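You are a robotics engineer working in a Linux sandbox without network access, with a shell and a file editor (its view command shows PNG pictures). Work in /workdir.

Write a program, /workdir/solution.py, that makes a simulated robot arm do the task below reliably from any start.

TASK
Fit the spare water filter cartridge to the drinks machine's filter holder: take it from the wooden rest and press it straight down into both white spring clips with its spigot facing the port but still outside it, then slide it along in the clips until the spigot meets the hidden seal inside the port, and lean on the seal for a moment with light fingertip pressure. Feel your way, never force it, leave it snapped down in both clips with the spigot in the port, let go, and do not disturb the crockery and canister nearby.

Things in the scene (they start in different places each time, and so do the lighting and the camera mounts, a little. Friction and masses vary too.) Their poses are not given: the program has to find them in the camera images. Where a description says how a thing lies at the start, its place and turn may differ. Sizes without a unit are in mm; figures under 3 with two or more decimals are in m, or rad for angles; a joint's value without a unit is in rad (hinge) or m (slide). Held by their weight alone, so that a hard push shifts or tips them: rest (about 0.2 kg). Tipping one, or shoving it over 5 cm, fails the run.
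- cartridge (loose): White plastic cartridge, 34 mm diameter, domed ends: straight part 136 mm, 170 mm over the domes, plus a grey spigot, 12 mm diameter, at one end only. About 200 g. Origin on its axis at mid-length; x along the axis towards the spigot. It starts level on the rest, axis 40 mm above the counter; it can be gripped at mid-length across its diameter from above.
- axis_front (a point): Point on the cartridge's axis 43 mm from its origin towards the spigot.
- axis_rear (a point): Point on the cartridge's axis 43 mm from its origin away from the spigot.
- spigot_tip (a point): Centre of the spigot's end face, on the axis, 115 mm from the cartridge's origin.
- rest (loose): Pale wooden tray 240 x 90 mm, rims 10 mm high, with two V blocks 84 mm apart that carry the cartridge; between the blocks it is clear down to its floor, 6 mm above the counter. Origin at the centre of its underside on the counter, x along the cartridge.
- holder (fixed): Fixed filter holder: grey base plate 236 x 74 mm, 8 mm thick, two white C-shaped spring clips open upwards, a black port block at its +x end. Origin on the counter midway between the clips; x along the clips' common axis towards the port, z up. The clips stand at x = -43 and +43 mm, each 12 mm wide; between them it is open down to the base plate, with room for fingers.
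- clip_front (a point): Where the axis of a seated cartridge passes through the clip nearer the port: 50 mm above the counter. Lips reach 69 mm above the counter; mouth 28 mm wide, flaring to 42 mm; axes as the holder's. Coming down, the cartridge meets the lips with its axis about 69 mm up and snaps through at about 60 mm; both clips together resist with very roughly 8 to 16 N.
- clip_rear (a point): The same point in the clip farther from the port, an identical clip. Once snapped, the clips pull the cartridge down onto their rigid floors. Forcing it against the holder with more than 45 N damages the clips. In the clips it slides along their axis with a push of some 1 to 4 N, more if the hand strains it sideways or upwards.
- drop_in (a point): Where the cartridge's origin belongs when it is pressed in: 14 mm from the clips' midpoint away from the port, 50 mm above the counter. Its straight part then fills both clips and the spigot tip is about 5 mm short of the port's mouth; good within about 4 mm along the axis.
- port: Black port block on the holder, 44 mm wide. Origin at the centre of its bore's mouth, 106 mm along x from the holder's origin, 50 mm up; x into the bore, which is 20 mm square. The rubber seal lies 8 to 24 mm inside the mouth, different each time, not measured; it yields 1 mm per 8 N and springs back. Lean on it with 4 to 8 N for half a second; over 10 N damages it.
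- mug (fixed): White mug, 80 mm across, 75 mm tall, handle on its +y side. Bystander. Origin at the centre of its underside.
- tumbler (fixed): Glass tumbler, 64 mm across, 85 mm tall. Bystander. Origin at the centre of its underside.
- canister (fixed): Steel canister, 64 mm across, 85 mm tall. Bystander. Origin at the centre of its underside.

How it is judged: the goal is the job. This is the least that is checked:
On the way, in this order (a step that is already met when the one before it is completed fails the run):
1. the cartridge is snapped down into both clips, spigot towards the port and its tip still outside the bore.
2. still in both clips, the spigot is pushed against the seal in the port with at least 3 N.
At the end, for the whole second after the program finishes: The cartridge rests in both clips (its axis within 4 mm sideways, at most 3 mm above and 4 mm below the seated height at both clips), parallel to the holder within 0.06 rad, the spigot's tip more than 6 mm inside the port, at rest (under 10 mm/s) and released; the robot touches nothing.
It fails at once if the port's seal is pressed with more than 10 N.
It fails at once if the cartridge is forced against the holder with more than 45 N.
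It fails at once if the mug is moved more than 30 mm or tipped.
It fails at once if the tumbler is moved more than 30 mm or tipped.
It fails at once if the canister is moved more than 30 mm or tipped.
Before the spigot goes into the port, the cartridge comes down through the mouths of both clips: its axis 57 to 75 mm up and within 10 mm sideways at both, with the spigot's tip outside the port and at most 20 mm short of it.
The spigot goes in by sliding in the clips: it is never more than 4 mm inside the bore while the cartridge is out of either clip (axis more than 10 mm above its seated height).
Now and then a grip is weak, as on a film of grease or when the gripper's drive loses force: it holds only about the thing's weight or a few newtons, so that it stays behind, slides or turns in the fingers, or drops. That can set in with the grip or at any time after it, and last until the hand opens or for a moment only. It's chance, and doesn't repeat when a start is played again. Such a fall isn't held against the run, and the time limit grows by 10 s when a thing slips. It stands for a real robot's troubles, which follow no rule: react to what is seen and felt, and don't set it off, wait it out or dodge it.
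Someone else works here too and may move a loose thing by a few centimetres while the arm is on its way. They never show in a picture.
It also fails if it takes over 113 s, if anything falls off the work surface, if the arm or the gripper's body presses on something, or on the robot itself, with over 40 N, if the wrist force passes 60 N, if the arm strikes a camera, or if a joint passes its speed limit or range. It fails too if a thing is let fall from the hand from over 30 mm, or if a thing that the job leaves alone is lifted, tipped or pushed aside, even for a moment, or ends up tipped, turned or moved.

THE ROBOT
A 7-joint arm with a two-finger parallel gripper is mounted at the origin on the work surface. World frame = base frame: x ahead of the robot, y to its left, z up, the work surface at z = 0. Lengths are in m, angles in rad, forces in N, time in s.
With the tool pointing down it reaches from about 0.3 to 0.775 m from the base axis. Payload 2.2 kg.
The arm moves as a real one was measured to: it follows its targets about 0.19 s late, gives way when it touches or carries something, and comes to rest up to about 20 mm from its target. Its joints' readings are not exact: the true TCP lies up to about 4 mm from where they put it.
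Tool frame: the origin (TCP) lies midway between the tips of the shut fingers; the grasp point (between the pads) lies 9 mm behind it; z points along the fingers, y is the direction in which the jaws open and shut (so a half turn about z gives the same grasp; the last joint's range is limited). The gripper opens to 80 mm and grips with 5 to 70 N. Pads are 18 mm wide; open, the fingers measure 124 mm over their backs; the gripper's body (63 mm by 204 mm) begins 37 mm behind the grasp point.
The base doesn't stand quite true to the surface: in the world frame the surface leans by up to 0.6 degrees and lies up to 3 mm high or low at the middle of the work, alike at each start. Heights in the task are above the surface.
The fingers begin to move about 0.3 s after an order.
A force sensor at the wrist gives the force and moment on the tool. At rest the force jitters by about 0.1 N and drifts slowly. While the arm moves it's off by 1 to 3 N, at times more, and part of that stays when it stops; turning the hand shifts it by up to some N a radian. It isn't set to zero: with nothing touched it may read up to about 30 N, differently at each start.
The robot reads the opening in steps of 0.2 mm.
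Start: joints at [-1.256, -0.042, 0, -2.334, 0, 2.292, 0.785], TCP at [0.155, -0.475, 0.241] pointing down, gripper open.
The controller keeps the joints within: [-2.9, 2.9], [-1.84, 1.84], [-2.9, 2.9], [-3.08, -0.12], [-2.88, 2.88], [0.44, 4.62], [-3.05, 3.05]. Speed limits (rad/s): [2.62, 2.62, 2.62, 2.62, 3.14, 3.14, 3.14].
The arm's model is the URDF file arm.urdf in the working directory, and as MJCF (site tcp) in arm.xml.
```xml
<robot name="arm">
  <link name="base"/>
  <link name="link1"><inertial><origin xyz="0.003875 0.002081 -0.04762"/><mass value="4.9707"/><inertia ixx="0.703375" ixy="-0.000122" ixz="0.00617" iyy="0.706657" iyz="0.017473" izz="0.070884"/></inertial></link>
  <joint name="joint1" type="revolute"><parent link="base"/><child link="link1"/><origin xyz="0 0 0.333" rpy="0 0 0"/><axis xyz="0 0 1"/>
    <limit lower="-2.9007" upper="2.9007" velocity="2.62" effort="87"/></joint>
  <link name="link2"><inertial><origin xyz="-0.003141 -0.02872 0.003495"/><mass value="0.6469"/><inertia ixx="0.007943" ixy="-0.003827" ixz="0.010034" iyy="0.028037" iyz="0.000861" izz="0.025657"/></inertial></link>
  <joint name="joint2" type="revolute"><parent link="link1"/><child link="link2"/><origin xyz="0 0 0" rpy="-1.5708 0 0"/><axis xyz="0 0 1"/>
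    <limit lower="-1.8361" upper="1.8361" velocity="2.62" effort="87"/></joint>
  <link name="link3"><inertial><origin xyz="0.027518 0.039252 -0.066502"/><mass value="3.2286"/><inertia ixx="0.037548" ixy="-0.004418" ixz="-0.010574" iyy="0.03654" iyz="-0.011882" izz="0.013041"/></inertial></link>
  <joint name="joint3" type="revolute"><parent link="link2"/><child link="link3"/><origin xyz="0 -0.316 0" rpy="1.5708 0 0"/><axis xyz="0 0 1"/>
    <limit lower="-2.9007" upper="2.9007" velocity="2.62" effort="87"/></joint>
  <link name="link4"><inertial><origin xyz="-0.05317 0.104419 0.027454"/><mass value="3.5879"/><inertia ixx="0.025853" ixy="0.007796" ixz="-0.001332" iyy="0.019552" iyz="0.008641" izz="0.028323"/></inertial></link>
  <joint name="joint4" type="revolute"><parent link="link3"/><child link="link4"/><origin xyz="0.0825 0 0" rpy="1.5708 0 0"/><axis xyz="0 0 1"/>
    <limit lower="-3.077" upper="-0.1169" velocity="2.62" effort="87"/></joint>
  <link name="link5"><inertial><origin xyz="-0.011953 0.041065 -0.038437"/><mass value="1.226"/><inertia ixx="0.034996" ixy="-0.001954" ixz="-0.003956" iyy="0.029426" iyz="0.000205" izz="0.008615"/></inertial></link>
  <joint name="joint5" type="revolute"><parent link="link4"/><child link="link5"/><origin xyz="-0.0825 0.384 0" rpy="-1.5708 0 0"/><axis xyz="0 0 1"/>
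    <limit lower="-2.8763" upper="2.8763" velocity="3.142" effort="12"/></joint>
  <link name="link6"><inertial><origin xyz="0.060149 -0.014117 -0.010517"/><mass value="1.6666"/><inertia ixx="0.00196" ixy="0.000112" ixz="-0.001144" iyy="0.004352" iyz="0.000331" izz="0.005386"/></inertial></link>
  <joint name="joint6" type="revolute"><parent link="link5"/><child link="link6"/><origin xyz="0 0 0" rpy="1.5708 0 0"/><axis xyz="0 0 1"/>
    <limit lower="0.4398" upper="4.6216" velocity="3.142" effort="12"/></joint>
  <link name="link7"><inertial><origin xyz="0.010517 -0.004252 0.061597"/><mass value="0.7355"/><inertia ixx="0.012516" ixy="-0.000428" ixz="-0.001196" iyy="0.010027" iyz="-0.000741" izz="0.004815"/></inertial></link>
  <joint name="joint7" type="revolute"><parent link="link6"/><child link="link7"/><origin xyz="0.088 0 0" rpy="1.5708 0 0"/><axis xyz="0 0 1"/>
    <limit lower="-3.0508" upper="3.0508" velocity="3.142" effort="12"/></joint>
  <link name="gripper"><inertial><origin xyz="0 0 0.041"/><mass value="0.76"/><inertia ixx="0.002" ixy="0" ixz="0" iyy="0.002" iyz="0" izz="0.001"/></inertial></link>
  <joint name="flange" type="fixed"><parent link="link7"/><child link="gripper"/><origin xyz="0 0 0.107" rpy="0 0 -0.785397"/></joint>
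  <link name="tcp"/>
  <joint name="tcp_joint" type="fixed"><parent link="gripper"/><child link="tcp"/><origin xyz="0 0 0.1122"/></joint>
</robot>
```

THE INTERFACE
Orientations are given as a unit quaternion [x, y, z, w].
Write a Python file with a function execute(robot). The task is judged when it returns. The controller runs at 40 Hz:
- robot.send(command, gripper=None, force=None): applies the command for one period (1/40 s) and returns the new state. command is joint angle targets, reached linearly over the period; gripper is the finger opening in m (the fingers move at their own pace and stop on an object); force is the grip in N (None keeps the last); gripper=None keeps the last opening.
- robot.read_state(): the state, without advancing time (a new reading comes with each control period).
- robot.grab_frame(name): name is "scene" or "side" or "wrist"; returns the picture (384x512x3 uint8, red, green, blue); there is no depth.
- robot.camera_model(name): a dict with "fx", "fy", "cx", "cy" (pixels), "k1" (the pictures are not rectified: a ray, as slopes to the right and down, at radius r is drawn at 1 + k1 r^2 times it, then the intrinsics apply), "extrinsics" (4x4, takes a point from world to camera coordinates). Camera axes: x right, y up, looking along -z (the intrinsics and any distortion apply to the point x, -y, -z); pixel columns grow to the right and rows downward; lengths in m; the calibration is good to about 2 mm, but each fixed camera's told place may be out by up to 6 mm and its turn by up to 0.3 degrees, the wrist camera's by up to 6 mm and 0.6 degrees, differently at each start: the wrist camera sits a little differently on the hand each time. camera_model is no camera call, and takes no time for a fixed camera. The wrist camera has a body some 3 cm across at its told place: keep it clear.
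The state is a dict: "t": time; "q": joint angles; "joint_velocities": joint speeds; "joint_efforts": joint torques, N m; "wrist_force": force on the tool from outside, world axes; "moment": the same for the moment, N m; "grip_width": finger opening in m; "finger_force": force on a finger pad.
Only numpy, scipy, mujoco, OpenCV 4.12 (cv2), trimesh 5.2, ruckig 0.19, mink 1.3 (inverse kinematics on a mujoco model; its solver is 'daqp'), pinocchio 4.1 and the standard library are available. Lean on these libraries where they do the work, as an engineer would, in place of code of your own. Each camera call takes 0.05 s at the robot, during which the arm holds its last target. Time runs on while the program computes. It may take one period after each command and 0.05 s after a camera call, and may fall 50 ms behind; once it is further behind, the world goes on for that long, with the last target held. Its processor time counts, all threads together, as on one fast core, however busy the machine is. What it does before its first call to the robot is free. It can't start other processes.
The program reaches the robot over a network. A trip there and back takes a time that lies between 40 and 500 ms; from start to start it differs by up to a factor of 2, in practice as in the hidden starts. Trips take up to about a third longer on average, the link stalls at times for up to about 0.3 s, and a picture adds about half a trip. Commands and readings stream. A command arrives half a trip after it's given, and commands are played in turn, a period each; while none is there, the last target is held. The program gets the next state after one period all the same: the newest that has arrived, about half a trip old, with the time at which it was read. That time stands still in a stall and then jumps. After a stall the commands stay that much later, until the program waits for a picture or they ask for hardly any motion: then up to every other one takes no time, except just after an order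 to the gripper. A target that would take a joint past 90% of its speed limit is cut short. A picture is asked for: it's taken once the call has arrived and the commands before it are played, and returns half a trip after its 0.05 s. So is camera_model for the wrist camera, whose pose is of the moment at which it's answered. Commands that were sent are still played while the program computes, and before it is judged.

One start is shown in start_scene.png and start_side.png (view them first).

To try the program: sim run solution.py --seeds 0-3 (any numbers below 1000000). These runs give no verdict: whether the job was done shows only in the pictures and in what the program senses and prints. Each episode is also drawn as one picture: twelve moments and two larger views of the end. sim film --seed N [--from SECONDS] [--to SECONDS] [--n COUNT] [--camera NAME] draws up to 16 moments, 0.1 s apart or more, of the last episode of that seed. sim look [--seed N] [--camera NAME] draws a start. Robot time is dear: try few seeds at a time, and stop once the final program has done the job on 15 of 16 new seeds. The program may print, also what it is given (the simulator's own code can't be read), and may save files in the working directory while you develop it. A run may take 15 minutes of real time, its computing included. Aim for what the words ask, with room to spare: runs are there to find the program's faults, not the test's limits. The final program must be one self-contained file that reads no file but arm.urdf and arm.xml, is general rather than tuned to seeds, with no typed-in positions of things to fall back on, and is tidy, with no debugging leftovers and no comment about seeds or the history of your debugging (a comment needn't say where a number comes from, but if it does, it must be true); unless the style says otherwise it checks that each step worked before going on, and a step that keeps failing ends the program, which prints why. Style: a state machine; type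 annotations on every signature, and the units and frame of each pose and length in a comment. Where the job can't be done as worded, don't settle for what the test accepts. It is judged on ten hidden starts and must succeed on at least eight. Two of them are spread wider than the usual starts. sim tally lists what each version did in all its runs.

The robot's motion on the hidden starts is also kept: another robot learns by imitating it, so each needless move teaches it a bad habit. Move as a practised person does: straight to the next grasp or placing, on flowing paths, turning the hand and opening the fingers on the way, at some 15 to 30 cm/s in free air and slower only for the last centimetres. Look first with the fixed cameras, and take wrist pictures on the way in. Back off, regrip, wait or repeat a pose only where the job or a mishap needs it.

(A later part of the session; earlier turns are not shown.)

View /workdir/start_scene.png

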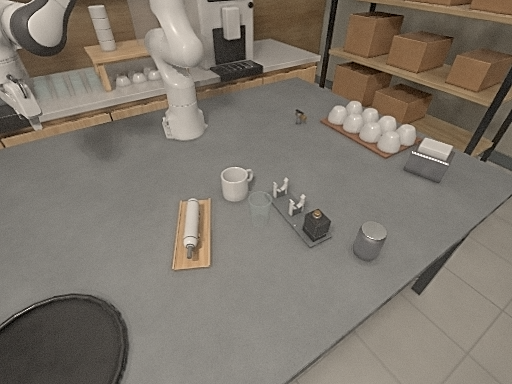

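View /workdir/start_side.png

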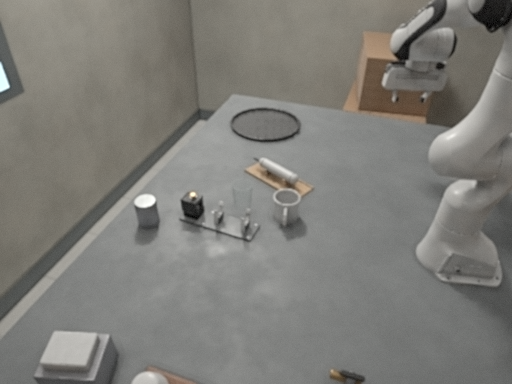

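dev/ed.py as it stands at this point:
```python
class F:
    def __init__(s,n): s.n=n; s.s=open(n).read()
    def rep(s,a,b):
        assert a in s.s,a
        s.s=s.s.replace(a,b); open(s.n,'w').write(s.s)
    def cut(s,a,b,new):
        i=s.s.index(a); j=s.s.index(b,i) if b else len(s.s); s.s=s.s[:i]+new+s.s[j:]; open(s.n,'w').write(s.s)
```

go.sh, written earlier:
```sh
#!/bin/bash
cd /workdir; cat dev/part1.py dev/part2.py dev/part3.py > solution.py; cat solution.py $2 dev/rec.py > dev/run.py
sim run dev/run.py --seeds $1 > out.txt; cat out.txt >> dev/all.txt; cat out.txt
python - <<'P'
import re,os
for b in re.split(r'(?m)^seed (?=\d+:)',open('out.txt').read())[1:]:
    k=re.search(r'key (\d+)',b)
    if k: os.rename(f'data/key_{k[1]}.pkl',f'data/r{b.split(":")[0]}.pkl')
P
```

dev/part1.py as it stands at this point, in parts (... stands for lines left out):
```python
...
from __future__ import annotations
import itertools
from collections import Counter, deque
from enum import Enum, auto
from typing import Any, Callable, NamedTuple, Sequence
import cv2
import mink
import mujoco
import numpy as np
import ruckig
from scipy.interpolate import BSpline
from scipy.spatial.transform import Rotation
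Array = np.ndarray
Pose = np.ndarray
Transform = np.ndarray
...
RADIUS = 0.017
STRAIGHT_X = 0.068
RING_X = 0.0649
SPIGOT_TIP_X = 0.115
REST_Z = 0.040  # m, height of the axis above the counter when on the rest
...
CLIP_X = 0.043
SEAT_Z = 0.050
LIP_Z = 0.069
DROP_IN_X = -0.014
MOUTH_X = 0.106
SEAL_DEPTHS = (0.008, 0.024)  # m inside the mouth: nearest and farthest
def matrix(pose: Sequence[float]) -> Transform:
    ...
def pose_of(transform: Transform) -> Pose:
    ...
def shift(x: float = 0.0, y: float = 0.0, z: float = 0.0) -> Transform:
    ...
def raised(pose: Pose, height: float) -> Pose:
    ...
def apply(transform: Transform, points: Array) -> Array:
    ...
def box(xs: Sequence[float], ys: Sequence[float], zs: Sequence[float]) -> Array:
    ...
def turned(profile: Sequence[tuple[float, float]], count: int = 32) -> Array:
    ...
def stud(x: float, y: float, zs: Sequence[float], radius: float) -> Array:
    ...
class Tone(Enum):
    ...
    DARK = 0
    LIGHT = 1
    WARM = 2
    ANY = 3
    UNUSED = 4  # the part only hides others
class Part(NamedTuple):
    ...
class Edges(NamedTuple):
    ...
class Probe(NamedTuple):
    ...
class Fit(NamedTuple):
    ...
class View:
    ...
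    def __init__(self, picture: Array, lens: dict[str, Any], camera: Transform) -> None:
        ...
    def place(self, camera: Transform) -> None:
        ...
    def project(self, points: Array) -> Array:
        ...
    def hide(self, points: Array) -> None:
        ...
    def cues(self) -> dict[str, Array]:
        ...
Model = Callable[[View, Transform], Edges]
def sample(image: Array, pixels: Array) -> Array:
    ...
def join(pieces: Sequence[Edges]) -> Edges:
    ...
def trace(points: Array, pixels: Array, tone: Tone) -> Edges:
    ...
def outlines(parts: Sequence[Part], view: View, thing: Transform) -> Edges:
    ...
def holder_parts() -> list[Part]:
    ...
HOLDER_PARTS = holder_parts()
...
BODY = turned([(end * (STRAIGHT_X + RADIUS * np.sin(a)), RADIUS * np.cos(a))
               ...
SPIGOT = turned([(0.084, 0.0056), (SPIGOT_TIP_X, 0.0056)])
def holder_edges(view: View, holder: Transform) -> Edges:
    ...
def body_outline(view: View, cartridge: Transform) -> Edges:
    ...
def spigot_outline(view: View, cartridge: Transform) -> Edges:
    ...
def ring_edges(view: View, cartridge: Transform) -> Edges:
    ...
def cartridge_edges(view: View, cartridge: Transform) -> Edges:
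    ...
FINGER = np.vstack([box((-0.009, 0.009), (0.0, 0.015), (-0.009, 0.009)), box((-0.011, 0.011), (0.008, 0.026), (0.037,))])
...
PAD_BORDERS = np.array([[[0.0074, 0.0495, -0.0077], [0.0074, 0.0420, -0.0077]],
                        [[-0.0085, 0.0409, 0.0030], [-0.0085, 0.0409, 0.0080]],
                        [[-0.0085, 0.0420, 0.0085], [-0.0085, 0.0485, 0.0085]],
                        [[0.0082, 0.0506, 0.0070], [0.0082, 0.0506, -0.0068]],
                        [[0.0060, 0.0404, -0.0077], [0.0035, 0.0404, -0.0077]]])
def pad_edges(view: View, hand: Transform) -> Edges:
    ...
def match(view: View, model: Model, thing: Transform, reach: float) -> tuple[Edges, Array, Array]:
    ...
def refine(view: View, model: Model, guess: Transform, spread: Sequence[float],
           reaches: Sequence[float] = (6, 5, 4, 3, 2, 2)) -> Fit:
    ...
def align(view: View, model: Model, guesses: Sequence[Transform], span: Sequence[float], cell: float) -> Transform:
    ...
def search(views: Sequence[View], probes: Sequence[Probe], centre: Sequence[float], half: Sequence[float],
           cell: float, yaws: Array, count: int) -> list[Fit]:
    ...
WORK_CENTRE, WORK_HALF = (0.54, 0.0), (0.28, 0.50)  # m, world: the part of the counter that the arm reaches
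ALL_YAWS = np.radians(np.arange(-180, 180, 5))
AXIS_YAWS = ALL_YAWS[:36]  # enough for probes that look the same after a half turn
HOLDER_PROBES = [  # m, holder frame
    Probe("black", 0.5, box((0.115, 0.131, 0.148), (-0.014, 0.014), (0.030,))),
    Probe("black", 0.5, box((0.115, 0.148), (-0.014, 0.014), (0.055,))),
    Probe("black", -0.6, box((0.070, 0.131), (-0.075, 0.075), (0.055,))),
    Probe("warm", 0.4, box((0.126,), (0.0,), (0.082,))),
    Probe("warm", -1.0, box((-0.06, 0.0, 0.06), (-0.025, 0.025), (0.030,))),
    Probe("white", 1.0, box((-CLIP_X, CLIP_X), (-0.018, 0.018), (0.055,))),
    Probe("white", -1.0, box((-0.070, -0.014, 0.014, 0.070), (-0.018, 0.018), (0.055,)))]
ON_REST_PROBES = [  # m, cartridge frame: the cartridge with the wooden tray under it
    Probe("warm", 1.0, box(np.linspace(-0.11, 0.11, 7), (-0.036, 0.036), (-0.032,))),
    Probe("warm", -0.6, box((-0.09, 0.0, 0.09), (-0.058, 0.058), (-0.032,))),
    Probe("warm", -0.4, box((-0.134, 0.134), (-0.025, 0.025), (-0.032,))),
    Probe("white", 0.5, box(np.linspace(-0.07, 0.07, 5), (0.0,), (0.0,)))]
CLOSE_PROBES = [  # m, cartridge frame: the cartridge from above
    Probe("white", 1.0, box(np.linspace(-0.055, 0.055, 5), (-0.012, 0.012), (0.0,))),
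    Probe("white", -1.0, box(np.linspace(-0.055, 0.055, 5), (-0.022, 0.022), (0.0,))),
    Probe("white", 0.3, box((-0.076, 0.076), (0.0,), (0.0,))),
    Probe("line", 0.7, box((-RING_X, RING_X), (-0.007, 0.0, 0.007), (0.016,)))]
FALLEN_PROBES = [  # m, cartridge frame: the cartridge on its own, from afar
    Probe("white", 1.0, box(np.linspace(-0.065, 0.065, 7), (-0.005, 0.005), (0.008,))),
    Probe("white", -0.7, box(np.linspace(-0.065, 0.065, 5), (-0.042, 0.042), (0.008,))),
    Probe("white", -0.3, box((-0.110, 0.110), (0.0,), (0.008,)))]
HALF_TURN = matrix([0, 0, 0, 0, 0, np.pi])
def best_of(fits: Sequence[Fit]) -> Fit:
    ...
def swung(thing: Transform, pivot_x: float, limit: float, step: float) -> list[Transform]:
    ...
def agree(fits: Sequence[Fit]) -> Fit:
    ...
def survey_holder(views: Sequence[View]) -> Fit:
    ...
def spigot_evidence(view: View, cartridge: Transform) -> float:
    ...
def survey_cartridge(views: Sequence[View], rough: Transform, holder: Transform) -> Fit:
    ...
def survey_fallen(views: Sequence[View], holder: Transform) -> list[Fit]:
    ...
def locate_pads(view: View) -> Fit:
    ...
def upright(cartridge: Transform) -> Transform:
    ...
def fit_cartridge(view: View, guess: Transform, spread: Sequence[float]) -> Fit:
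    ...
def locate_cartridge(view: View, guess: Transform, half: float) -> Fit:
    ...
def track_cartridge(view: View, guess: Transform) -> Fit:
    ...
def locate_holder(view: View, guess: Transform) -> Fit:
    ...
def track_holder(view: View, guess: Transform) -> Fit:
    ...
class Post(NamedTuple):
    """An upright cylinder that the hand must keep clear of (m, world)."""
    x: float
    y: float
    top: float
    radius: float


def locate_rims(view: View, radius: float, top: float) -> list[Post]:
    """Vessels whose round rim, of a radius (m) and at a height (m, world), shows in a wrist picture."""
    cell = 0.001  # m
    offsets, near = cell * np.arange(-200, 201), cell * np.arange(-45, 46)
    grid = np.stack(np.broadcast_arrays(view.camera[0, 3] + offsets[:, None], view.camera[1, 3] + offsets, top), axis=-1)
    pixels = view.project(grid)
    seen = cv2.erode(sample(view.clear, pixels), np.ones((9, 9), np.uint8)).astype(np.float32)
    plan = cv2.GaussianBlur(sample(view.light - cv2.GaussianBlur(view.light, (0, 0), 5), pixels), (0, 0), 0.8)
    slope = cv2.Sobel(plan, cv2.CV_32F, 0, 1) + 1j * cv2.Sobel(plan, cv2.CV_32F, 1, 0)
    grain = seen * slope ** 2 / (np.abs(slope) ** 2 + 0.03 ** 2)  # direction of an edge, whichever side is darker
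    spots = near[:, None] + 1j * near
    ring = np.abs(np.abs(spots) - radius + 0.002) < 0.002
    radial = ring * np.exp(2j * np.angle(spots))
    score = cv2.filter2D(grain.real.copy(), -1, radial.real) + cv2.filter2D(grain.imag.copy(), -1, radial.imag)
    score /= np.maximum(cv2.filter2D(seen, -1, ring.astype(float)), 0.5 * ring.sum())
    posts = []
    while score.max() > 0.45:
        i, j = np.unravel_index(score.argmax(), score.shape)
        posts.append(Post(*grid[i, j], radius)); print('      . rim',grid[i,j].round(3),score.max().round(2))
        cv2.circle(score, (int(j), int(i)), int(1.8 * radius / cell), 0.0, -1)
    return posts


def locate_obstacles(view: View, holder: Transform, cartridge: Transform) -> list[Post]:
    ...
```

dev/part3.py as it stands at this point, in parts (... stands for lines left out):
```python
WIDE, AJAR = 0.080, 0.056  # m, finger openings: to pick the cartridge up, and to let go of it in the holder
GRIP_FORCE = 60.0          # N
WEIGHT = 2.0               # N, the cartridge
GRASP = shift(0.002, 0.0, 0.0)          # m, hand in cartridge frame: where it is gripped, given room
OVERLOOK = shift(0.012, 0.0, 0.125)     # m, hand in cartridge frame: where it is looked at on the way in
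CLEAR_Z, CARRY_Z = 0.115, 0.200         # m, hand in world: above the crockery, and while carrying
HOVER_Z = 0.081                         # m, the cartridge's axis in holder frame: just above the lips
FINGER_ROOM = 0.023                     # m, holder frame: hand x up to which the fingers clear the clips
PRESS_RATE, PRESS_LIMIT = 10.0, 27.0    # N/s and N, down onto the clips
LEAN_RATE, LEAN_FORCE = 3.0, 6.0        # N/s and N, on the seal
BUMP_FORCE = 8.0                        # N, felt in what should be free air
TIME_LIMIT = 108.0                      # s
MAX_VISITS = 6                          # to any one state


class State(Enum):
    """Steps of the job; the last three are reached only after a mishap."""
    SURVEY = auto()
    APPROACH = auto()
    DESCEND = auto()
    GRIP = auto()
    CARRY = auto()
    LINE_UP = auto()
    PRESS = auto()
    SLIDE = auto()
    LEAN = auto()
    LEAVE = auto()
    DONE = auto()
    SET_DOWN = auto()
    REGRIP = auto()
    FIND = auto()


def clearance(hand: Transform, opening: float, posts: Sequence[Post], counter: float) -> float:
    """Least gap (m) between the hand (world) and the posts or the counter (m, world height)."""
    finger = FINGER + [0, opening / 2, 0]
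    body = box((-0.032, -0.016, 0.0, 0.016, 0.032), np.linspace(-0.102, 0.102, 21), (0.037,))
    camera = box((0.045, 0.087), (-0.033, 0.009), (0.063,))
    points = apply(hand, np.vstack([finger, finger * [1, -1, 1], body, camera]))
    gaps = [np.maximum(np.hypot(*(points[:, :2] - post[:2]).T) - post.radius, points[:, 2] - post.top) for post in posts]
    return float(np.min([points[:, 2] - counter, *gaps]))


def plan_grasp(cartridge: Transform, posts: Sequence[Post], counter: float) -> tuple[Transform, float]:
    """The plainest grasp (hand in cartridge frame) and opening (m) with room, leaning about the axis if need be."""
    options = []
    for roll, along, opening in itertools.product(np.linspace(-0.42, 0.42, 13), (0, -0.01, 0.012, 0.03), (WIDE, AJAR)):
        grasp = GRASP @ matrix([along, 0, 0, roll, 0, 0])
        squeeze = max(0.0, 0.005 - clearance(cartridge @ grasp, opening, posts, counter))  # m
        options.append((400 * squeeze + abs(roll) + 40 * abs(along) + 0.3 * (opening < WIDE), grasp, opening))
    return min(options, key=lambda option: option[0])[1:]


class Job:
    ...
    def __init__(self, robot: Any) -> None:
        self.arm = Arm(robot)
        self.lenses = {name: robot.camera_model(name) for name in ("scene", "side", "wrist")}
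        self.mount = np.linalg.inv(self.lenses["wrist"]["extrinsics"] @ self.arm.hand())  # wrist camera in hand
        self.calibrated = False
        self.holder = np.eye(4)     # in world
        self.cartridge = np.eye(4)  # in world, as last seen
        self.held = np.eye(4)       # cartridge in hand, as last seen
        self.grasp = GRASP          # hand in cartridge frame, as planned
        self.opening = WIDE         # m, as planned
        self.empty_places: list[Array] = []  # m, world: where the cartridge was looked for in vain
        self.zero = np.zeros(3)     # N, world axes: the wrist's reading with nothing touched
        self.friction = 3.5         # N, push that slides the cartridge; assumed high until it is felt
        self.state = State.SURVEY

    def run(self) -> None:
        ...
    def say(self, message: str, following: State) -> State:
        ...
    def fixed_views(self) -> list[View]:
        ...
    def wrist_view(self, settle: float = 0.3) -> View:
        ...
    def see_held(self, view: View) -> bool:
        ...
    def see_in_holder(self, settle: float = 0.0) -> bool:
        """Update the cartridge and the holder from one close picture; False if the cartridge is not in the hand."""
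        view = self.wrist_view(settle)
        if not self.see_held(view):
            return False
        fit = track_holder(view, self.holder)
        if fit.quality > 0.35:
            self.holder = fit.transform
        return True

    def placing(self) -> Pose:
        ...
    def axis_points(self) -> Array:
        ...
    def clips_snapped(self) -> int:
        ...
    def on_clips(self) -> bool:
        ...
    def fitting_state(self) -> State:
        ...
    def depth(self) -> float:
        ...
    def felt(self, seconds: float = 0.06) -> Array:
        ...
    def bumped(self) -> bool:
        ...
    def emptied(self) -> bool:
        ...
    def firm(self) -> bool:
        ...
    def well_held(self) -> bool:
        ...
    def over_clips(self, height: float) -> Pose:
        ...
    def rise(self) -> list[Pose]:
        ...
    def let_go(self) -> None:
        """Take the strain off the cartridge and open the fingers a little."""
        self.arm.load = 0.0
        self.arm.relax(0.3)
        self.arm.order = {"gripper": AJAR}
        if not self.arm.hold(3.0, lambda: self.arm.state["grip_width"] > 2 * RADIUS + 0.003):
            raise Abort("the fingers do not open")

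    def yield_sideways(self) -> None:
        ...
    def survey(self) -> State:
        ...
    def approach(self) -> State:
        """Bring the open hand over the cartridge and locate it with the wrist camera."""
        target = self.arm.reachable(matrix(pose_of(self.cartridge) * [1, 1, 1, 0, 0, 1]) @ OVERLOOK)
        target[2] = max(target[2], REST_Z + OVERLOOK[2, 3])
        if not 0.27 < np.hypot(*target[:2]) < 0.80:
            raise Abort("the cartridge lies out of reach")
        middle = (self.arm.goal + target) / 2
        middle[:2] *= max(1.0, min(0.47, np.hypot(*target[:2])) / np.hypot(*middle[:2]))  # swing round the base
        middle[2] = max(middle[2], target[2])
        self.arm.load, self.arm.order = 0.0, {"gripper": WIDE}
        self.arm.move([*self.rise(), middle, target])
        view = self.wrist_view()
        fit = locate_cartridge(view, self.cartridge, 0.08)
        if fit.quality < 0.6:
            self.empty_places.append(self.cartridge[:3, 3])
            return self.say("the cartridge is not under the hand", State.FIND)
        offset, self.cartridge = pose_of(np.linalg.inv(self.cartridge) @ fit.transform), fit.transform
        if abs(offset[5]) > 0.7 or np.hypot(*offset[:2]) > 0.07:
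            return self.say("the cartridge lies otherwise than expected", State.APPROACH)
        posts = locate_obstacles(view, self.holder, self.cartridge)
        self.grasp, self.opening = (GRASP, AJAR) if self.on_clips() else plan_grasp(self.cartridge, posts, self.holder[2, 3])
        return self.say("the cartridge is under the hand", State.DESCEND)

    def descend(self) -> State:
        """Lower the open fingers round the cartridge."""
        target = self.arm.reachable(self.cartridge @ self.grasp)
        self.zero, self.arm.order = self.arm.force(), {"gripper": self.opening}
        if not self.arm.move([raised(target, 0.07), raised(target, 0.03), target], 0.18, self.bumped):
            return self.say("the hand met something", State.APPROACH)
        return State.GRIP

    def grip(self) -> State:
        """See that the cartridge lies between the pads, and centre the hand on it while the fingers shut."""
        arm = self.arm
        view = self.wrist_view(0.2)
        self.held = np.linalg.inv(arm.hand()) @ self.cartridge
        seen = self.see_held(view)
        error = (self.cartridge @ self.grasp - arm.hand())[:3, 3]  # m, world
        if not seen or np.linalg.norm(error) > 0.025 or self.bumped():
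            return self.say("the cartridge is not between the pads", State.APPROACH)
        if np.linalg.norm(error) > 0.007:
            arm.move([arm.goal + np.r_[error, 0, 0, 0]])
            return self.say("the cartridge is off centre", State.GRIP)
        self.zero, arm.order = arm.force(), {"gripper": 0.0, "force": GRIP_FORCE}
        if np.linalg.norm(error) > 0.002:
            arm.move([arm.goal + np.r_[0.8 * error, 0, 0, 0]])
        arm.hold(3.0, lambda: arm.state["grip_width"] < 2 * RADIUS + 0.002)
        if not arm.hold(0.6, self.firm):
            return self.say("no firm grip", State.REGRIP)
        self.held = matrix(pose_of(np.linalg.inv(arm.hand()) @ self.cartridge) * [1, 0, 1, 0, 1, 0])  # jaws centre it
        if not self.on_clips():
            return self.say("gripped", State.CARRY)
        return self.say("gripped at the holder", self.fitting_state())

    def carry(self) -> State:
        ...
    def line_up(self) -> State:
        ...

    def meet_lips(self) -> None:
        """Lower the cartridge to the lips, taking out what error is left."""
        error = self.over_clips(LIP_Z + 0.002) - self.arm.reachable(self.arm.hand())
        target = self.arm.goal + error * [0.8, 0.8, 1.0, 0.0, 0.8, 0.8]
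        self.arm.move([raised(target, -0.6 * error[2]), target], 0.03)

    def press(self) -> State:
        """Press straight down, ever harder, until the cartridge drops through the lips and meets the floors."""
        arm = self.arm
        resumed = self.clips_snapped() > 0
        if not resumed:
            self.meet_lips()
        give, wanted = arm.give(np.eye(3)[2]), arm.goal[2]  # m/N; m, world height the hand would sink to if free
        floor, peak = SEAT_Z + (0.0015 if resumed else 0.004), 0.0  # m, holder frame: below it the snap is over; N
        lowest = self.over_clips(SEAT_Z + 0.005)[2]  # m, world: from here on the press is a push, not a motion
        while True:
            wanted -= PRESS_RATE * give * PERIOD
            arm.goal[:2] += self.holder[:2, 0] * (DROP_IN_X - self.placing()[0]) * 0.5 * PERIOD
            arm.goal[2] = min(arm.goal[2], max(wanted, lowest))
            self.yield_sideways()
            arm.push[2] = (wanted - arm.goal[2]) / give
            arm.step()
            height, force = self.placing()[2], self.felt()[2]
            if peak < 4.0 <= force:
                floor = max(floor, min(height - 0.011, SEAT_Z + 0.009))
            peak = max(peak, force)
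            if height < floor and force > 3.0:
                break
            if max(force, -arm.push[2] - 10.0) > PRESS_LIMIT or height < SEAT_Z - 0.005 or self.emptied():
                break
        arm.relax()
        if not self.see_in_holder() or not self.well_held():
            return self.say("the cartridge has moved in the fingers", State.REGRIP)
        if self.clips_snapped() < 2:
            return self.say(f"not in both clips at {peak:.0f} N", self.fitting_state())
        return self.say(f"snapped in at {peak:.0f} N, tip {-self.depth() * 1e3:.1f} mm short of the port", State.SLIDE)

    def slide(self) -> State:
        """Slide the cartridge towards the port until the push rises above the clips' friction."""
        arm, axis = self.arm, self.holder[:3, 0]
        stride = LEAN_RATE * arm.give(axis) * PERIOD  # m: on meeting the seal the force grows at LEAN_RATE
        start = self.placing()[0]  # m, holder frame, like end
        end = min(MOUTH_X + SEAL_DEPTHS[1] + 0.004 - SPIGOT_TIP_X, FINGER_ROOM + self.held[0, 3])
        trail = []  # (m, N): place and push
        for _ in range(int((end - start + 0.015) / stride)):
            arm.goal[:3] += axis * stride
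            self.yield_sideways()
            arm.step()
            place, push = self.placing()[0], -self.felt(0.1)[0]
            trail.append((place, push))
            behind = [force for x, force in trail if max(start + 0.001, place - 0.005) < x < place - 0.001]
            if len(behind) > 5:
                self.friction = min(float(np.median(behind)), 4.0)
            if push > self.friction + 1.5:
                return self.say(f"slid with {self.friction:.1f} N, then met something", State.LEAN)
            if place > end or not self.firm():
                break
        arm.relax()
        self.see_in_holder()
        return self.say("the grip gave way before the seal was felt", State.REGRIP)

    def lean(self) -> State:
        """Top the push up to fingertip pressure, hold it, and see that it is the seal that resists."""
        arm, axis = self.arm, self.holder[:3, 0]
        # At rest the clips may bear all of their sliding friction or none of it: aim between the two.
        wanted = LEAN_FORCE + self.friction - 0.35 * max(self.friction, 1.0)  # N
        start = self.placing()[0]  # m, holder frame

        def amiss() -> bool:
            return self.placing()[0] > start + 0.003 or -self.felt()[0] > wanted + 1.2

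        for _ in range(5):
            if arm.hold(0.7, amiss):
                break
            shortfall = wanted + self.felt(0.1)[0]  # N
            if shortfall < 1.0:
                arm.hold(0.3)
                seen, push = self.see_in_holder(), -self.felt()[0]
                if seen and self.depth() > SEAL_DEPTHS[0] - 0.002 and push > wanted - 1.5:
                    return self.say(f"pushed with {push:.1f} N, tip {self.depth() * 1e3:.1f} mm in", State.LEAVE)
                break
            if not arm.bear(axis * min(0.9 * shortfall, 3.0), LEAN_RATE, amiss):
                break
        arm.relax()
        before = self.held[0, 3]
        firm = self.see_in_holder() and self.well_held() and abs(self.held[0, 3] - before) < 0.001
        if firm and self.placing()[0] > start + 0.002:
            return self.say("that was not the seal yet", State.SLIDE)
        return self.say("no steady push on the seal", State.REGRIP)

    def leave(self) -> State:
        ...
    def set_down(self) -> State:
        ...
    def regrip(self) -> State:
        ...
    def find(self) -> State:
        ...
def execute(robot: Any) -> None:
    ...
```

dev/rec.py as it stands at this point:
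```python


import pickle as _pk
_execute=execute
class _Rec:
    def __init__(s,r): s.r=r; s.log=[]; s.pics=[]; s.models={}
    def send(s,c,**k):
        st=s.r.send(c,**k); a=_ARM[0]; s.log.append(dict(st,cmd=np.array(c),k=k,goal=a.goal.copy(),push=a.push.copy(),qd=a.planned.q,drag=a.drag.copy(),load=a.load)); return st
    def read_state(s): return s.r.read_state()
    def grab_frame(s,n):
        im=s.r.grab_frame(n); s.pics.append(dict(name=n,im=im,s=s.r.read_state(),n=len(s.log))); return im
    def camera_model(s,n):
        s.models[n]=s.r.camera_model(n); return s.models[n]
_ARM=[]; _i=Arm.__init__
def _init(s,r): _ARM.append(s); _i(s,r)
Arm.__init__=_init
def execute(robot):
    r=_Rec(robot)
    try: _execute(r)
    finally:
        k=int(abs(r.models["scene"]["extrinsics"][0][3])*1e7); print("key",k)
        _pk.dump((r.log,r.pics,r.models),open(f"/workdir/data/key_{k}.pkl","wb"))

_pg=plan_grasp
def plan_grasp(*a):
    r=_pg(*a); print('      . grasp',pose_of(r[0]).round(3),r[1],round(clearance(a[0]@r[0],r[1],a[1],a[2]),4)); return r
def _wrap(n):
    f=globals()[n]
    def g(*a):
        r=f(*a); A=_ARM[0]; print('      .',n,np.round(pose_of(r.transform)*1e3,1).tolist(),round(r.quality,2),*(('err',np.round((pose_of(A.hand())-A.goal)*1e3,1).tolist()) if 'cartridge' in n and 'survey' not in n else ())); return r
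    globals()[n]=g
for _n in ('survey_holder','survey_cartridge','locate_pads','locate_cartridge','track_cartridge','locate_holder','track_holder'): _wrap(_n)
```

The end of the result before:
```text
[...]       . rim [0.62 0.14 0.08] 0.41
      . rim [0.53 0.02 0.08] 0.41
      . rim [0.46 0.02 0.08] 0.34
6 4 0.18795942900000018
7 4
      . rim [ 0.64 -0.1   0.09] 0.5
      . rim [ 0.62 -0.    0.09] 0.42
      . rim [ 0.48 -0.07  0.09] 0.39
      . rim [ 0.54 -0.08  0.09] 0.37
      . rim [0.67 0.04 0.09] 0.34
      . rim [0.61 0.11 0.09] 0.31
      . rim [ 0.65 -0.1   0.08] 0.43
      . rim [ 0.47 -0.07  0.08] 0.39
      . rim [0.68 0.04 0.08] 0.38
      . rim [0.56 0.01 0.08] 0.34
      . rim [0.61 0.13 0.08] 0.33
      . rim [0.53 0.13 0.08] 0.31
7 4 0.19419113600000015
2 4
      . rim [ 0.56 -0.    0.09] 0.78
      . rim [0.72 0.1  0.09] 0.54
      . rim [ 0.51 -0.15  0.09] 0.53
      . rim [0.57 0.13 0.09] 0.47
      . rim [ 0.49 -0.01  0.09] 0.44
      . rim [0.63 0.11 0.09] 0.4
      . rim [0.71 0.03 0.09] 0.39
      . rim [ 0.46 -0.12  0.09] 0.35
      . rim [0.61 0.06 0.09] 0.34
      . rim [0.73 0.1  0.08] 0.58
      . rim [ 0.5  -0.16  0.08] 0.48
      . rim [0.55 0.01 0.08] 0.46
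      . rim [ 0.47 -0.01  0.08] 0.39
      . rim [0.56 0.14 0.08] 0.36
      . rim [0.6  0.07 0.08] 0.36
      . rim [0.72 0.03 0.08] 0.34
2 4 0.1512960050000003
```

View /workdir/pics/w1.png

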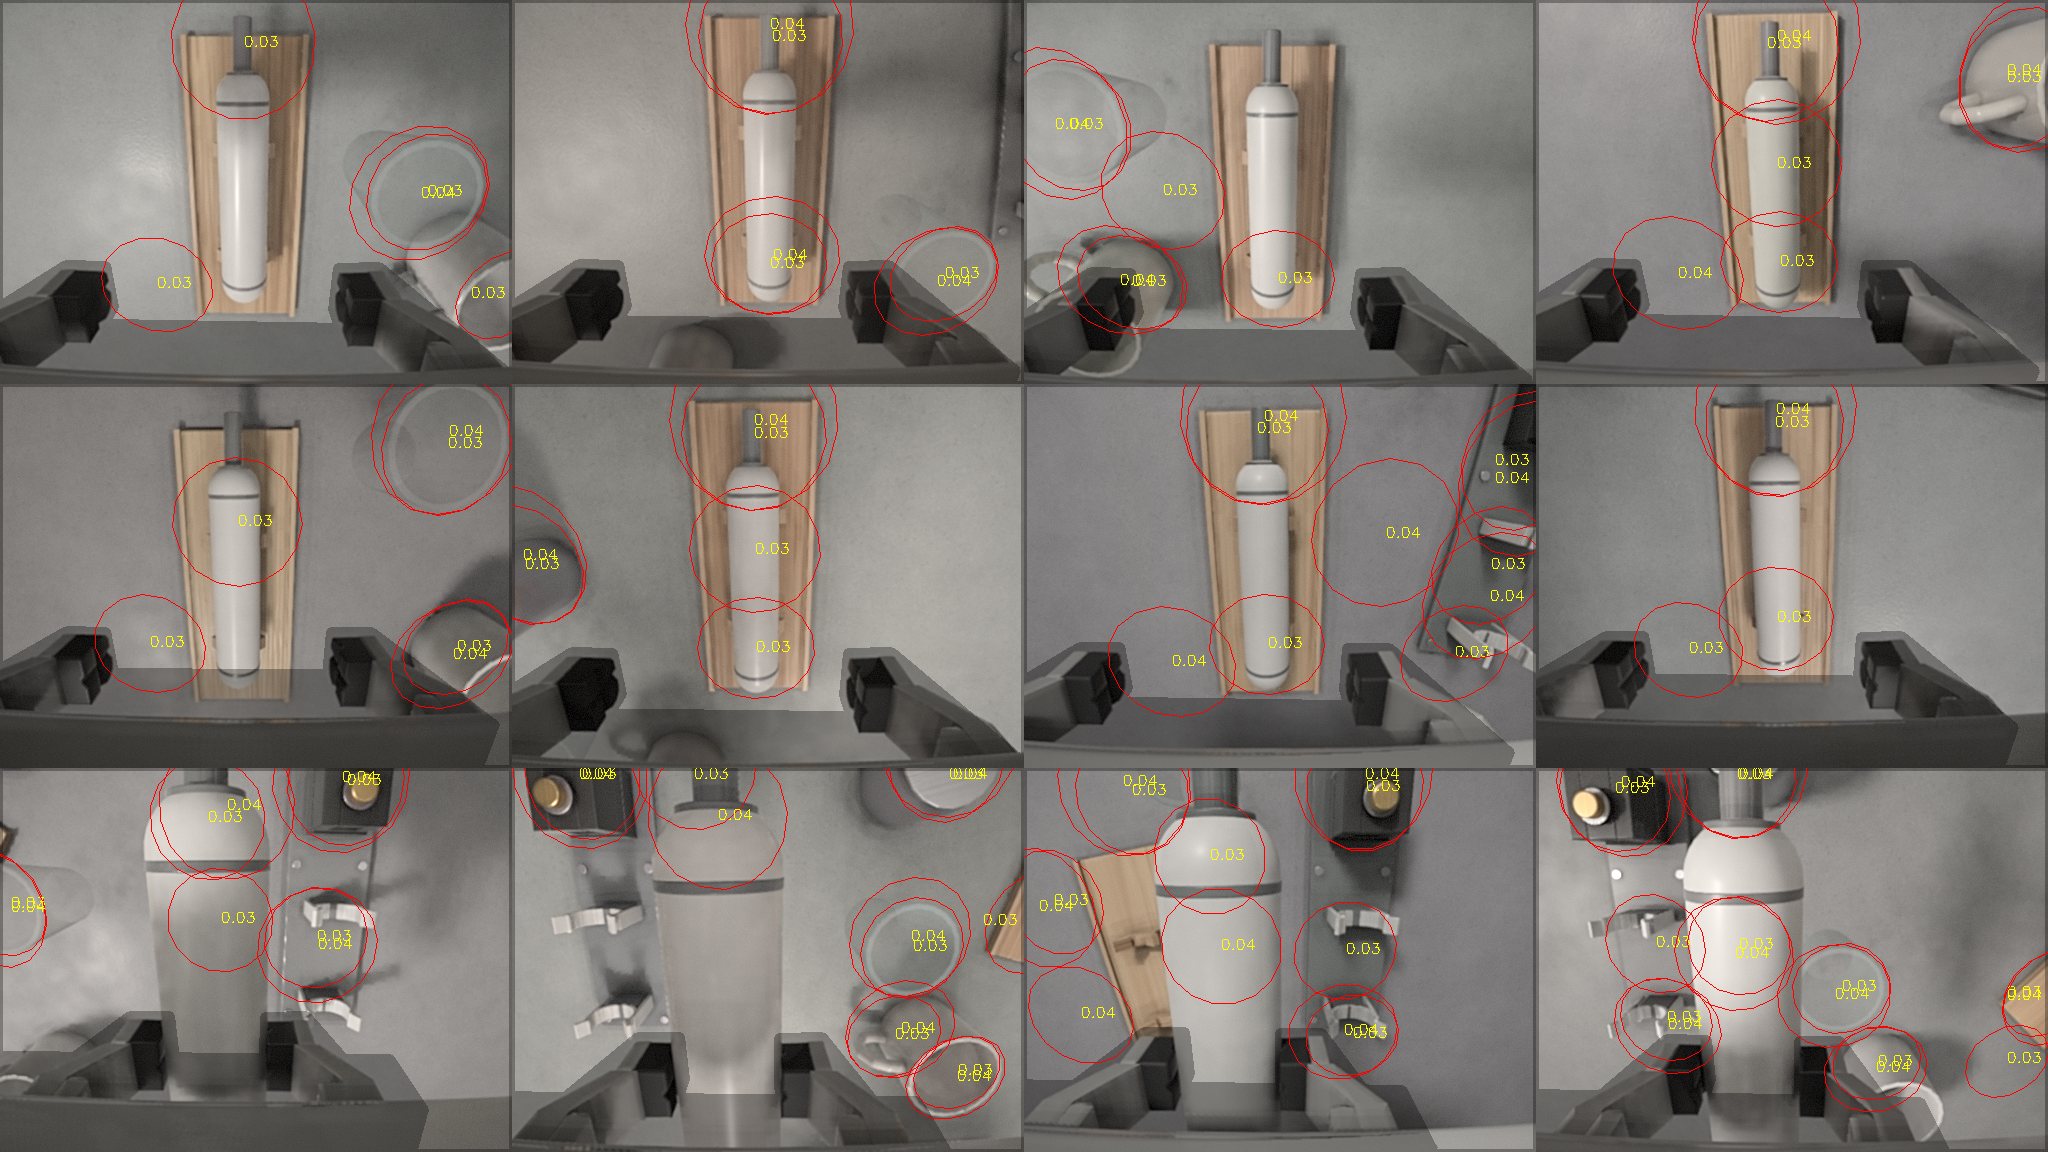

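```bash
cd /workdir/dev; export OMP_NUM_THREADS=1 OPENBLAS_NUM_THREADS=1; python - <<'E'
from ed import F
f=F('part1.py')
f.rep("top: float) -> list[Post]:\n    \"\"\"Vessels whose round rim, of a radius (m) and at a height (m, world), shows in a wrist picture.","top: float) -> list[tuple[float, Post]]:\n    \"\"\"Round rims of a radius (m) at a height (m, world) in a wrist picture, each with how clearly it shows.")
f.rep("score.max() > 0.3","score.max() > 0.5")
f.rep("posts.append(Post(*grid[i, j], radius)); print('      . rim',grid[i,j].round(3),score.max().round(2))","posts.append((float(score[i, j]), Post(*grid[i, j], radius)))")
f.cut("    view.hide(apply(holder, HOLDER_PARTS[0]",None,'''    counter = holder[2, 3]  # m, world, like the points below
    taken = np.vstack([apply(cartridge, box(np.linspace(-0.08, 0.11, 20), (0,), (0,))),
                       apply(holder, box(np.linspace(-0.07, 0.16, 20), (-0.02, 0.02), (0,)))])
    tops = apply(holder, np.array([[-CLIP_X, 0, LIP_Z], [CLIP_X, 0, LIP_Z], [0.131, 0, 0.072], [0.126, 0, 0.086]]))
    posts = [Post(*top, radius) for top, radius in zip(tops, (0.024, 0.024, 0.034, 0.011))]
    mugs = locate_rims(view, 0.040, counter + 0.075)
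    for score, post in sorted(mugs + locate_rims(view, 0.032, counter + 0.085), reverse=True):
        if post.gaps(taken).min() > -0.005:  # a vessel cannot stand where something else does
            posts.append(post)
            taken = np.vstack([taken, stud(post.x, post.y, (counter,), post.radius), [post.x, post.y, counter]])
            if (score, post) in mugs:
                posts.append(Post(post.x, post.y + 0.055, counter + 0.068, 0.018))
    return posts
''')
f=F('part2.py')
f.rep('''    def bear(''','''    def anchor(self) -> None:
        """Let the next move start from where the resting hand really is, so that it takes out the error."""
        self.planned.update(self.state["q"])
        self.goal = self.reachable(self.hand())

    def bear(''')
f=F('part3.py')
f.cut("def clearance(","def plan_grasp",'''def crowding(hand: Transform, opening: float, posts: Sequence[Post], counter: float) -> float:
    """By how much (m) in all the hand (world) lacks its margin to the posts and the counter (m, world height)."""
    finger = FINGER + [0, opening / 2, 0]
    points = apply(hand, np.vstack([finger, finger * [1, -1, 1], HAND_UNDERSIDE]))
    gaps = np.array([points[:, 2].min() - counter, *(post.gaps(points).min() for post in posts)])
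    return float(np.maximum(MARGIN - gaps, 0).sum())


''')
f.rep("max(0.0, 0.005 - clearance(cartridge @ grasp, opening, posts, counter))","crowding(cartridge @ grasp, opening, posts, counter)")
f.rep("TIME_LIMIT =","MARGIN = 0.006                          # m, wanted between the hand and things that it should not touch\nTIME_LIMIT =")
f.rep('''

class State(''','''# Points (m, hand frame) under the gripper's body and under the wrist camera.
HAND_UNDERSIDE = np.vstack([box(np.linspace(-0.032, 0.032, 5), np.linspace(-0.102, 0.102, 21), (0.037,)),
                            box((0.045, 0.087), (-0.033, 0.009), (0.063,))])


class State(''')
f.rep("        self.empty_places: list","        self.touched: list[Post] = []        # obstacles that were felt but not seen\n        self.zero_moment = np.zeros(3)       # N m, world axes: the wrist's reading with nothing touched\n        self.empty_places: list")
f.rep("locate_obstacles(view, self.holder, self.cartridge)","locate_obstacles(view, self.holder, self.cartridge) + self.touched")
f.rep('''        self.zero, self.arm.order = self.arm.force(), {"gripper": self.opening}
''','''        self.zero, self.zero_moment = self.arm.force(), self.arm.state["moment"]
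        self.arm.order = {"gripper": self.opening}
''')
f.rep('''            return self.say("the hand met something", State.APPROACH)
''','''            return self.blocked()
''')
f.rep('''    # States.
''','''    def blocked(self) -> State:
        """Note where the lowered hand has come down on something, unless it is with a finger, and look again."""
        hand = self.arm.hand()
        lift = max((self.arm.force() - self.zero)[2], 1.0)                           # N
        side = hand[:3, 0] @ (self.arm.state["moment"] - self.zero_moment) / lift  # m, hand y
        if abs(side) > 0.055:
            self.touched.append(Post(*apply(hand, np.array([0.0, np.clip(side, -0.1, 0.1), 0.037])), 0.015))
        return self.say("the hand met something", State.APPROACH)

    # States.
''')
f.cut("        self.held = np.linalg.inv(arm.hand()) @ self.cartridge\n        seen","        arm.hold(3.0",'''        if self.felt()[2] > 2.0 and not self.on_clips():
            return self.blocked()
        self.held = np.linalg.inv(arm.hand()) @ self.cartridge
        seen = self.see_held(view)
        target = arm.reachable(upright(self.cartridge) @ self.grasp)
        error = np.linalg.norm(target[:3] - arm.hand()[:3, 3])  # m
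        if not seen or error > 0.025:
            return self.say("the cartridge is not between the pads", State.APPROACH)
        if error < 0.007:
            self.zero, arm.order = arm.force(), {"gripper": 0.0, "force": GRIP_FORCE}
        if error > 0.002:
            arm.anchor()
            arm.move([target])
        if error >= 0.007:
            return self.say("the cartridge was off centre", State.GRIP)
''')
f.cut("        error = self.over_clips(LIP_Z","    def press(",'''        self.arm.anchor()
        target = self.over_clips(LIP_Z + 0.001)
        self.arm.move([raised(target, 0.6 * (self.arm.goal[2] - target[2])), target], 0.03)

''')
f.rep("        if fit.quality > 0.35:\n            self.holder","        if fit.quality > 0.45:\n            self.holder")
f.rep("seen, push = self.see_in_holder(), -self.felt()[0]","seen, push = self.see_held(self.wrist_view(0.0)), -self.felt()[0]")
f.rep("SEAL_DEPTHS[0] - 0.002 and","SEAL_DEPTHS[0] - 0.003 and")
f.rep("firm = self.see_in_holder() and","firm = self.see_held(self.wrist_view(0.0)) and")
f.rep("        self.see_in_holder()\n","        self.see_held(self.wrist_view(0.0))\n")
f.rep("shortfall < 1.0","shortfall < 0.8"); f.rep("min(0.9 * shortfall, 3.0)","min(shortfall, 3.0)")
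F('rec.py').rep("round(clearance(a[0]@r[0],r[1],a[1],a[2]),4)","round(crowding(a[0]@r[0],r[1],a[1],a[2]),4),np.round(a[1][4:],3).tolist()")
E
./go.sh 13; ./go.sh 8-10
```

```text
seed 13: ran (30.6 s, 0.61 s of it while the program computed)
  peaks (forces smoothed over 0.04 s; joint_speed as a share of its limit): {'wrist_N': 15.64, 'joint_speed': 0.3}
  printed:
          . survey_holder [509.4, -272.5, 0.0, 0.0, 0.0, -158.1] 0.68
          . survey_cartridge [620.1, 99.2, 40.0, 0.0, 0.0, -578.9] 0.94
      1.0 s  SURVEY: found the holder and the cartridge
          . locate_pads [-1.2, -0.7, 2.2, -1.3, -0.1, -3.5] 0.97
          . locate_cartridge [623.2, 94.4, 45.0, 0.0, 0.0, -578.8] 0.98 err [-0.4, 1.5, -0.1, 1.5, -1.1, 1.4]
          . grasp [ 0.002  0.     0.    -0.14   0.     0.   ] 0.08 0.0 [[0.578, -0.004, 0.085, 0.032]]
      5.3 s  APPROACH: the cartridge is under the hand
          . track_cartridge [0.6, 2.2, 2.2, 138.7, -31.0, 3.0] 0.96 err [-2.3, 1.6, -1.4, 1.3, 8.6, -1.7]
      8.5 s  GRIP: gripped
          . track_cartridge [-2.0, 0.0, -1.9, 0.1, -21.4, -2.2] 0.94 err [-1.7, -3.7, -1.0, -6.1, 0.8, -3.0]
          . locate_holder [511.6, -279.7, 1.2, 0.0, 0.0, -169.0] 0.69
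     11.5 s  CARRY: the holder is in view
          . track_cartridge [-2.1, -0.2, -1.3, -0.0, -15.6, 1.7] 0.92 err [-2.6, -1.4, -1.9, 3.8, 3.0, -11.1]
          . track_holder [512.3, -277.8, 1.5, 0.0, 0.0, -169.0] 0.86
     14.0 s  LINE_UP: over the clips
          . track_cartridge [-2.1, -0.2, -1.2, -0.0, -22.6, 1.5] 0.91 err [-1.7, 0.1, -5.2, 1.0, 4.5, -0.9]
          . track_holder [512.3, -277.4, 2.3, 0.0, 0.0, -169.0] 0.75
     17.5 s  PRESS: snapped in at 9 N, tip 7.2 mm short of the port
     23.5 s  SLIDE: slid with 0.3 N, then met something
          . track_cartridge [-2.2, -0.4, -1.1, -0.1, -26.3, 3.7] 0.89 err [-8.1, 0.9, -5.6, 3.6, 14.4, 1.1]
     26.4 s  LEAN: pushed with 5.3 N, tip 15.3 mm in
          . track_holder [511.3, -278.9, 1.7, 0.0, 0.0, -169.0] 0.8
     29.1 s  LEAVE: fitted: in both clips, tip 15.0 mm in
    key 2837285
seed 13 drawn, picture: /workdir/pics/film_29_13.png
1 run
seed 8: ran (31.36 s, 0.67 s of it while the program computed)
  peaks (forces smoothed over 0.04 s; joint_speed as a share of its limit): {'wrist_N': 13.34, 'joint_speed': 0.22}
  printed:
          . survey_holder [476.3, 181.4, 0.0, 0.0, 0.0, 198.0] 0.71
          . survey_cartridge [540.0, -295.2, 40.0, 0.0, 0.0, -453.7] 0.92
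      1.2 s  SURVEY: found the holder and the cartridge
          . locate_pads [-2.3, 4.4, 0.8, -2.3, -0.0, -7.8] 0.97
          . locate_cartridge [535.2, -293.2, 43.3, 0.0, 0.0, -461.3] 0.98 err [0.4, 0.5, 0.0, -0.0, -3.4, -2.1]
          . grasp [ 0.002  0.     0.    -0.     0.     0.   ] 0.08 0.0 []
      4.6 s  APPROACH: the cartridge is under the hand
          . track_cartridge [0.0, 1.6, 1.1, -0.2, -7.0, -6.3] 0.96 err [-0.7, 1.2, -1.1, 0.3, 2.1, 2.9]
      7.8 s  GRIP: gripped
          . track_cartridge [-4.1, -0.3, -1.5, -0.0, 12.4, 1.7] 0.89 err [0.2, 1.3, 0.7, -0.1, -2.8, -4.3]
          . locate_holder [473.5, 183.0, 1.9, 0.0, 0.0, 199.0] 0.62
     11.3 s  CARRY: the holder is in view
          . track_cartridge [-3.9, -0.4, -1.7, 0.0, 1.8, 1.8] 0.9 err [-2.3, 2.3, -0.7, 1.5, 3.1, 2.1]
          . track_holder [474.9, 185.5, 5.3, 0.0, 0.0, 199.0] 0.67
     13.9 s  LINE_UP: over the clips
          . track_cartridge [-3.8, -0.4, -1.8, -0.0, -14.4, 1.4] 0.88 err [0.4, 0.2, 0.2, 0.3, -1.8, 0.0]
          . track_holder [473.9, 186.1, 2.8, 0.0, 0.0, 199.0] 0.67
     17.6 s  PRESS: snapped in at 17 N, tip 6.6 mm short of the port
     22.9 s  SLIDE: slid with 0.9 N, then met something
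          . track_cartridge [-3.8, -0.3, -1.9, 0.0, -18.2, -0.3] 0.91 err [-6.7, -0.9, 0.8, -1.6, 9.5, 0.4]
     27.0 s  LEAN: pushed with 6.3 N, tip 12.3 mm in
          . track_holder [474.3, 183.4, 6.0, 0.0, 0.0, 199.0] 0.79
     29.9 s  LEAVE: fitted: in both clips, tip 11.1 mm in
    key 2653002
seed 9: ran (34.55 s, 0.57 s of it while the program computed)
  peaks (forces smoothed over 0.04 s; joint_speed as a share of its limit): {'wrist_N': 15.28, 'joint_speed': 0.34}
  printed:
          . survey_holder [560.1, -135.2, 0.0, 0.0, 0.0, 189.1] 0.69
          . survey_cartridge [521.4, 87.4, 40.0, 0.0, 0.0, 50.7] 0.9
      1.7 s  SURVEY: found the holder and the cartridge
          . locate_pads [-1.3, -0.4, 1.0, -0.6, -0.1, -1.3] 1.0
          . locate_cartridge [530.0, 75.7, 45.0, 0.0, 0.0, 53.0] 0.97 err [0.2, 0.6, 0.1, 0.6, -3.2, -1.8]
          . grasp [ 0.002  0.     0.    -0.14   0.     0.   ] 0.08 0.0 [[0.495, -0.038, 0.085, 0.032]]
      6.1 s  APPROACH: the cartridge is under the hand
          . track_cartridge [1.5, 0.5, 0.9, 135.0, -29.3, 2.3] 0.95 err [-1.9, 1.1, -1.3, 5.0, 5.5, -2.7]
      9.7 s  GRIP: gripped
          . track_cartridge [-3.9, 0.4, -1.6, 0.1, -19.2, -5.4] 0.9 err [-0.9, -2.2, -0.8, -6.0, 0.3, -1.5]
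          . locate_holder [564.7, -148.6, 1.2, 0.0, 0.0, 186.3] 0.68
     12.4 s  CARRY: the holder is in view
          . track_cartridge [-3.9, -0.0, -1.3, -0.1, -16.9, 0.2] 0.87 err [-2.0, -1.8, -2.6, 5.0, 2.0, -12.4]
          . track_holder [565.3, -146.9, 3.1, 0.0, 0.0, 186.3] 0.73
     15.1 s  LINE_UP: over the clips
          . track_cartridge [-3.9, -0.1, -1.2, -0.2, -33.7, 2.6] 0.84 err [-1.2, -0.3, -5.1, 0.7, 2.5, -0.8]
          . track_holder [564.8, -146.5, 3.1, 0.0, 0.0, 186.3] 0.54
     19.2 s  PRESS: snapped in at 9 N, tip 6.0 mm short of the port
     26.6 s  SLIDE: slid with 1.3 N, then met something
          . track_cartridge [-3.9, -0.0, -1.6, -0.0, -40.0, -0.1] 0.88 err [-9.8, -2.3, -5.2, 5.9, 16.3, 2.1]
     29.7 s  LEAN: pushed with 6.3 N, tip 21.9 mm in
          . track_holder [564.3, -147.5, 2.5, 0.0, 0.0, 186.3] 0.81
     33.0 s  LEAVE: fitted: in both clips, tip 21.0 mm in
    key 3194308
seed 10: ran (33.14 s, 0.55 s of it while the program computed)
  peaks (forces smoothed over 0.04 s; joint_speed as a share of its limit): {'wrist_N': 14.75, 'joint_speed': 0.28}
  printed:
          . survey_holder [545.7, 277.9, 0.0, 0.0, 0.0, -243.7] 0.71
          . survey_cartridge [549.6, -161.8, 40.0, 0.0, 0.0, 176.1] 0.97
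      1.5 s  SURVEY: found the holder and the cartridge
          . locate_pads [-4.7, 5.8, -3.4, 1.1, -0.0, 2.5] 0.99
          . locate_cartridge [550.1, -171.7, 43.9, 0.0, 0.0, 175.6] 0.98 err [0.2, -0.2, 0.2, -1.4, -3.3, -2.3]
          . grasp [ 0.002  0.     0.    -0.     0.     0.   ] 0.08 0.0 [[0.528, -0.018, 0.085, 0.032]]
      5.5 s  APPROACH: the cartridge is under the hand
          . track_cartridge [1.9, 0.0, 1.5, -1.1, -6.2, 3.7] 0.97 err [-1.3, -0.3, -1.1, 1.1, 1.7, -2.7]
      9.1 s  GRIP: gripped
          . track_cartridge [-3.6, -0.1, -3.2, -0.0, -3.6, -5.8] 0.9 err [-1.0, 1.1, -0.1, 0.9, -1.1, 3.8]
          . locate_holder [550.3, 267.9, 0.7, 0.0, 0.0, -256.1] 0.59
     12.4 s  CARRY: the holder is in view
          . track_cartridge [-3.7, -0.3, -3.1, -0.1, 0.1, -6.9] 0.91 err [-1.8, 0.3, -1.8, -5.5, 0.9, 7.2]
          . track_holder [550.8, 266.5, 5.2, 0.0, 0.0, -256.1] 0.53
     15.3 s  LINE_UP: over the clips
          . track_cartridge [-3.9, -0.2, 1.4, -0.4, 21.5, -10.8] 0.85 err [-0.3, 0.4, -5.0, -0.2, 1.0, 0.7]
          . track_holder [549.3, 266.0, 8.8, 0.0, 0.0, -256.1] 0.37
     19.0 s  PRESS: snapped in at 8 N, tip 5.4 mm short of the port
     25.2 s  SLIDE: slid with 0.6 N, then met something
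          . track_cartridge [-3.7, -0.5, -2.1, -0.3, -10.9, -3.0] 0.9 err [-8.2, 2.8, -5.4, -8.1, 10.6, 0.5]
     28.4 s  LEAN: pushed with 5.6 N, tip 19.7 mm in
          . track_holder [549.5, 265.6, 5.1, 0.0, 0.0, -256.1] 0.78
     31.6 s  LEAVE: fitted: in both clips, tip 20.1 mm in
    key 3308109
seed 8 drawn, picture: /workdir/pics/film_32_8.png
seed 9 drawn, picture: /workdir/pics/film_32_9.png
seed 10 drawn, picture: /workdir/pics/film_32_10.png
3 run
```

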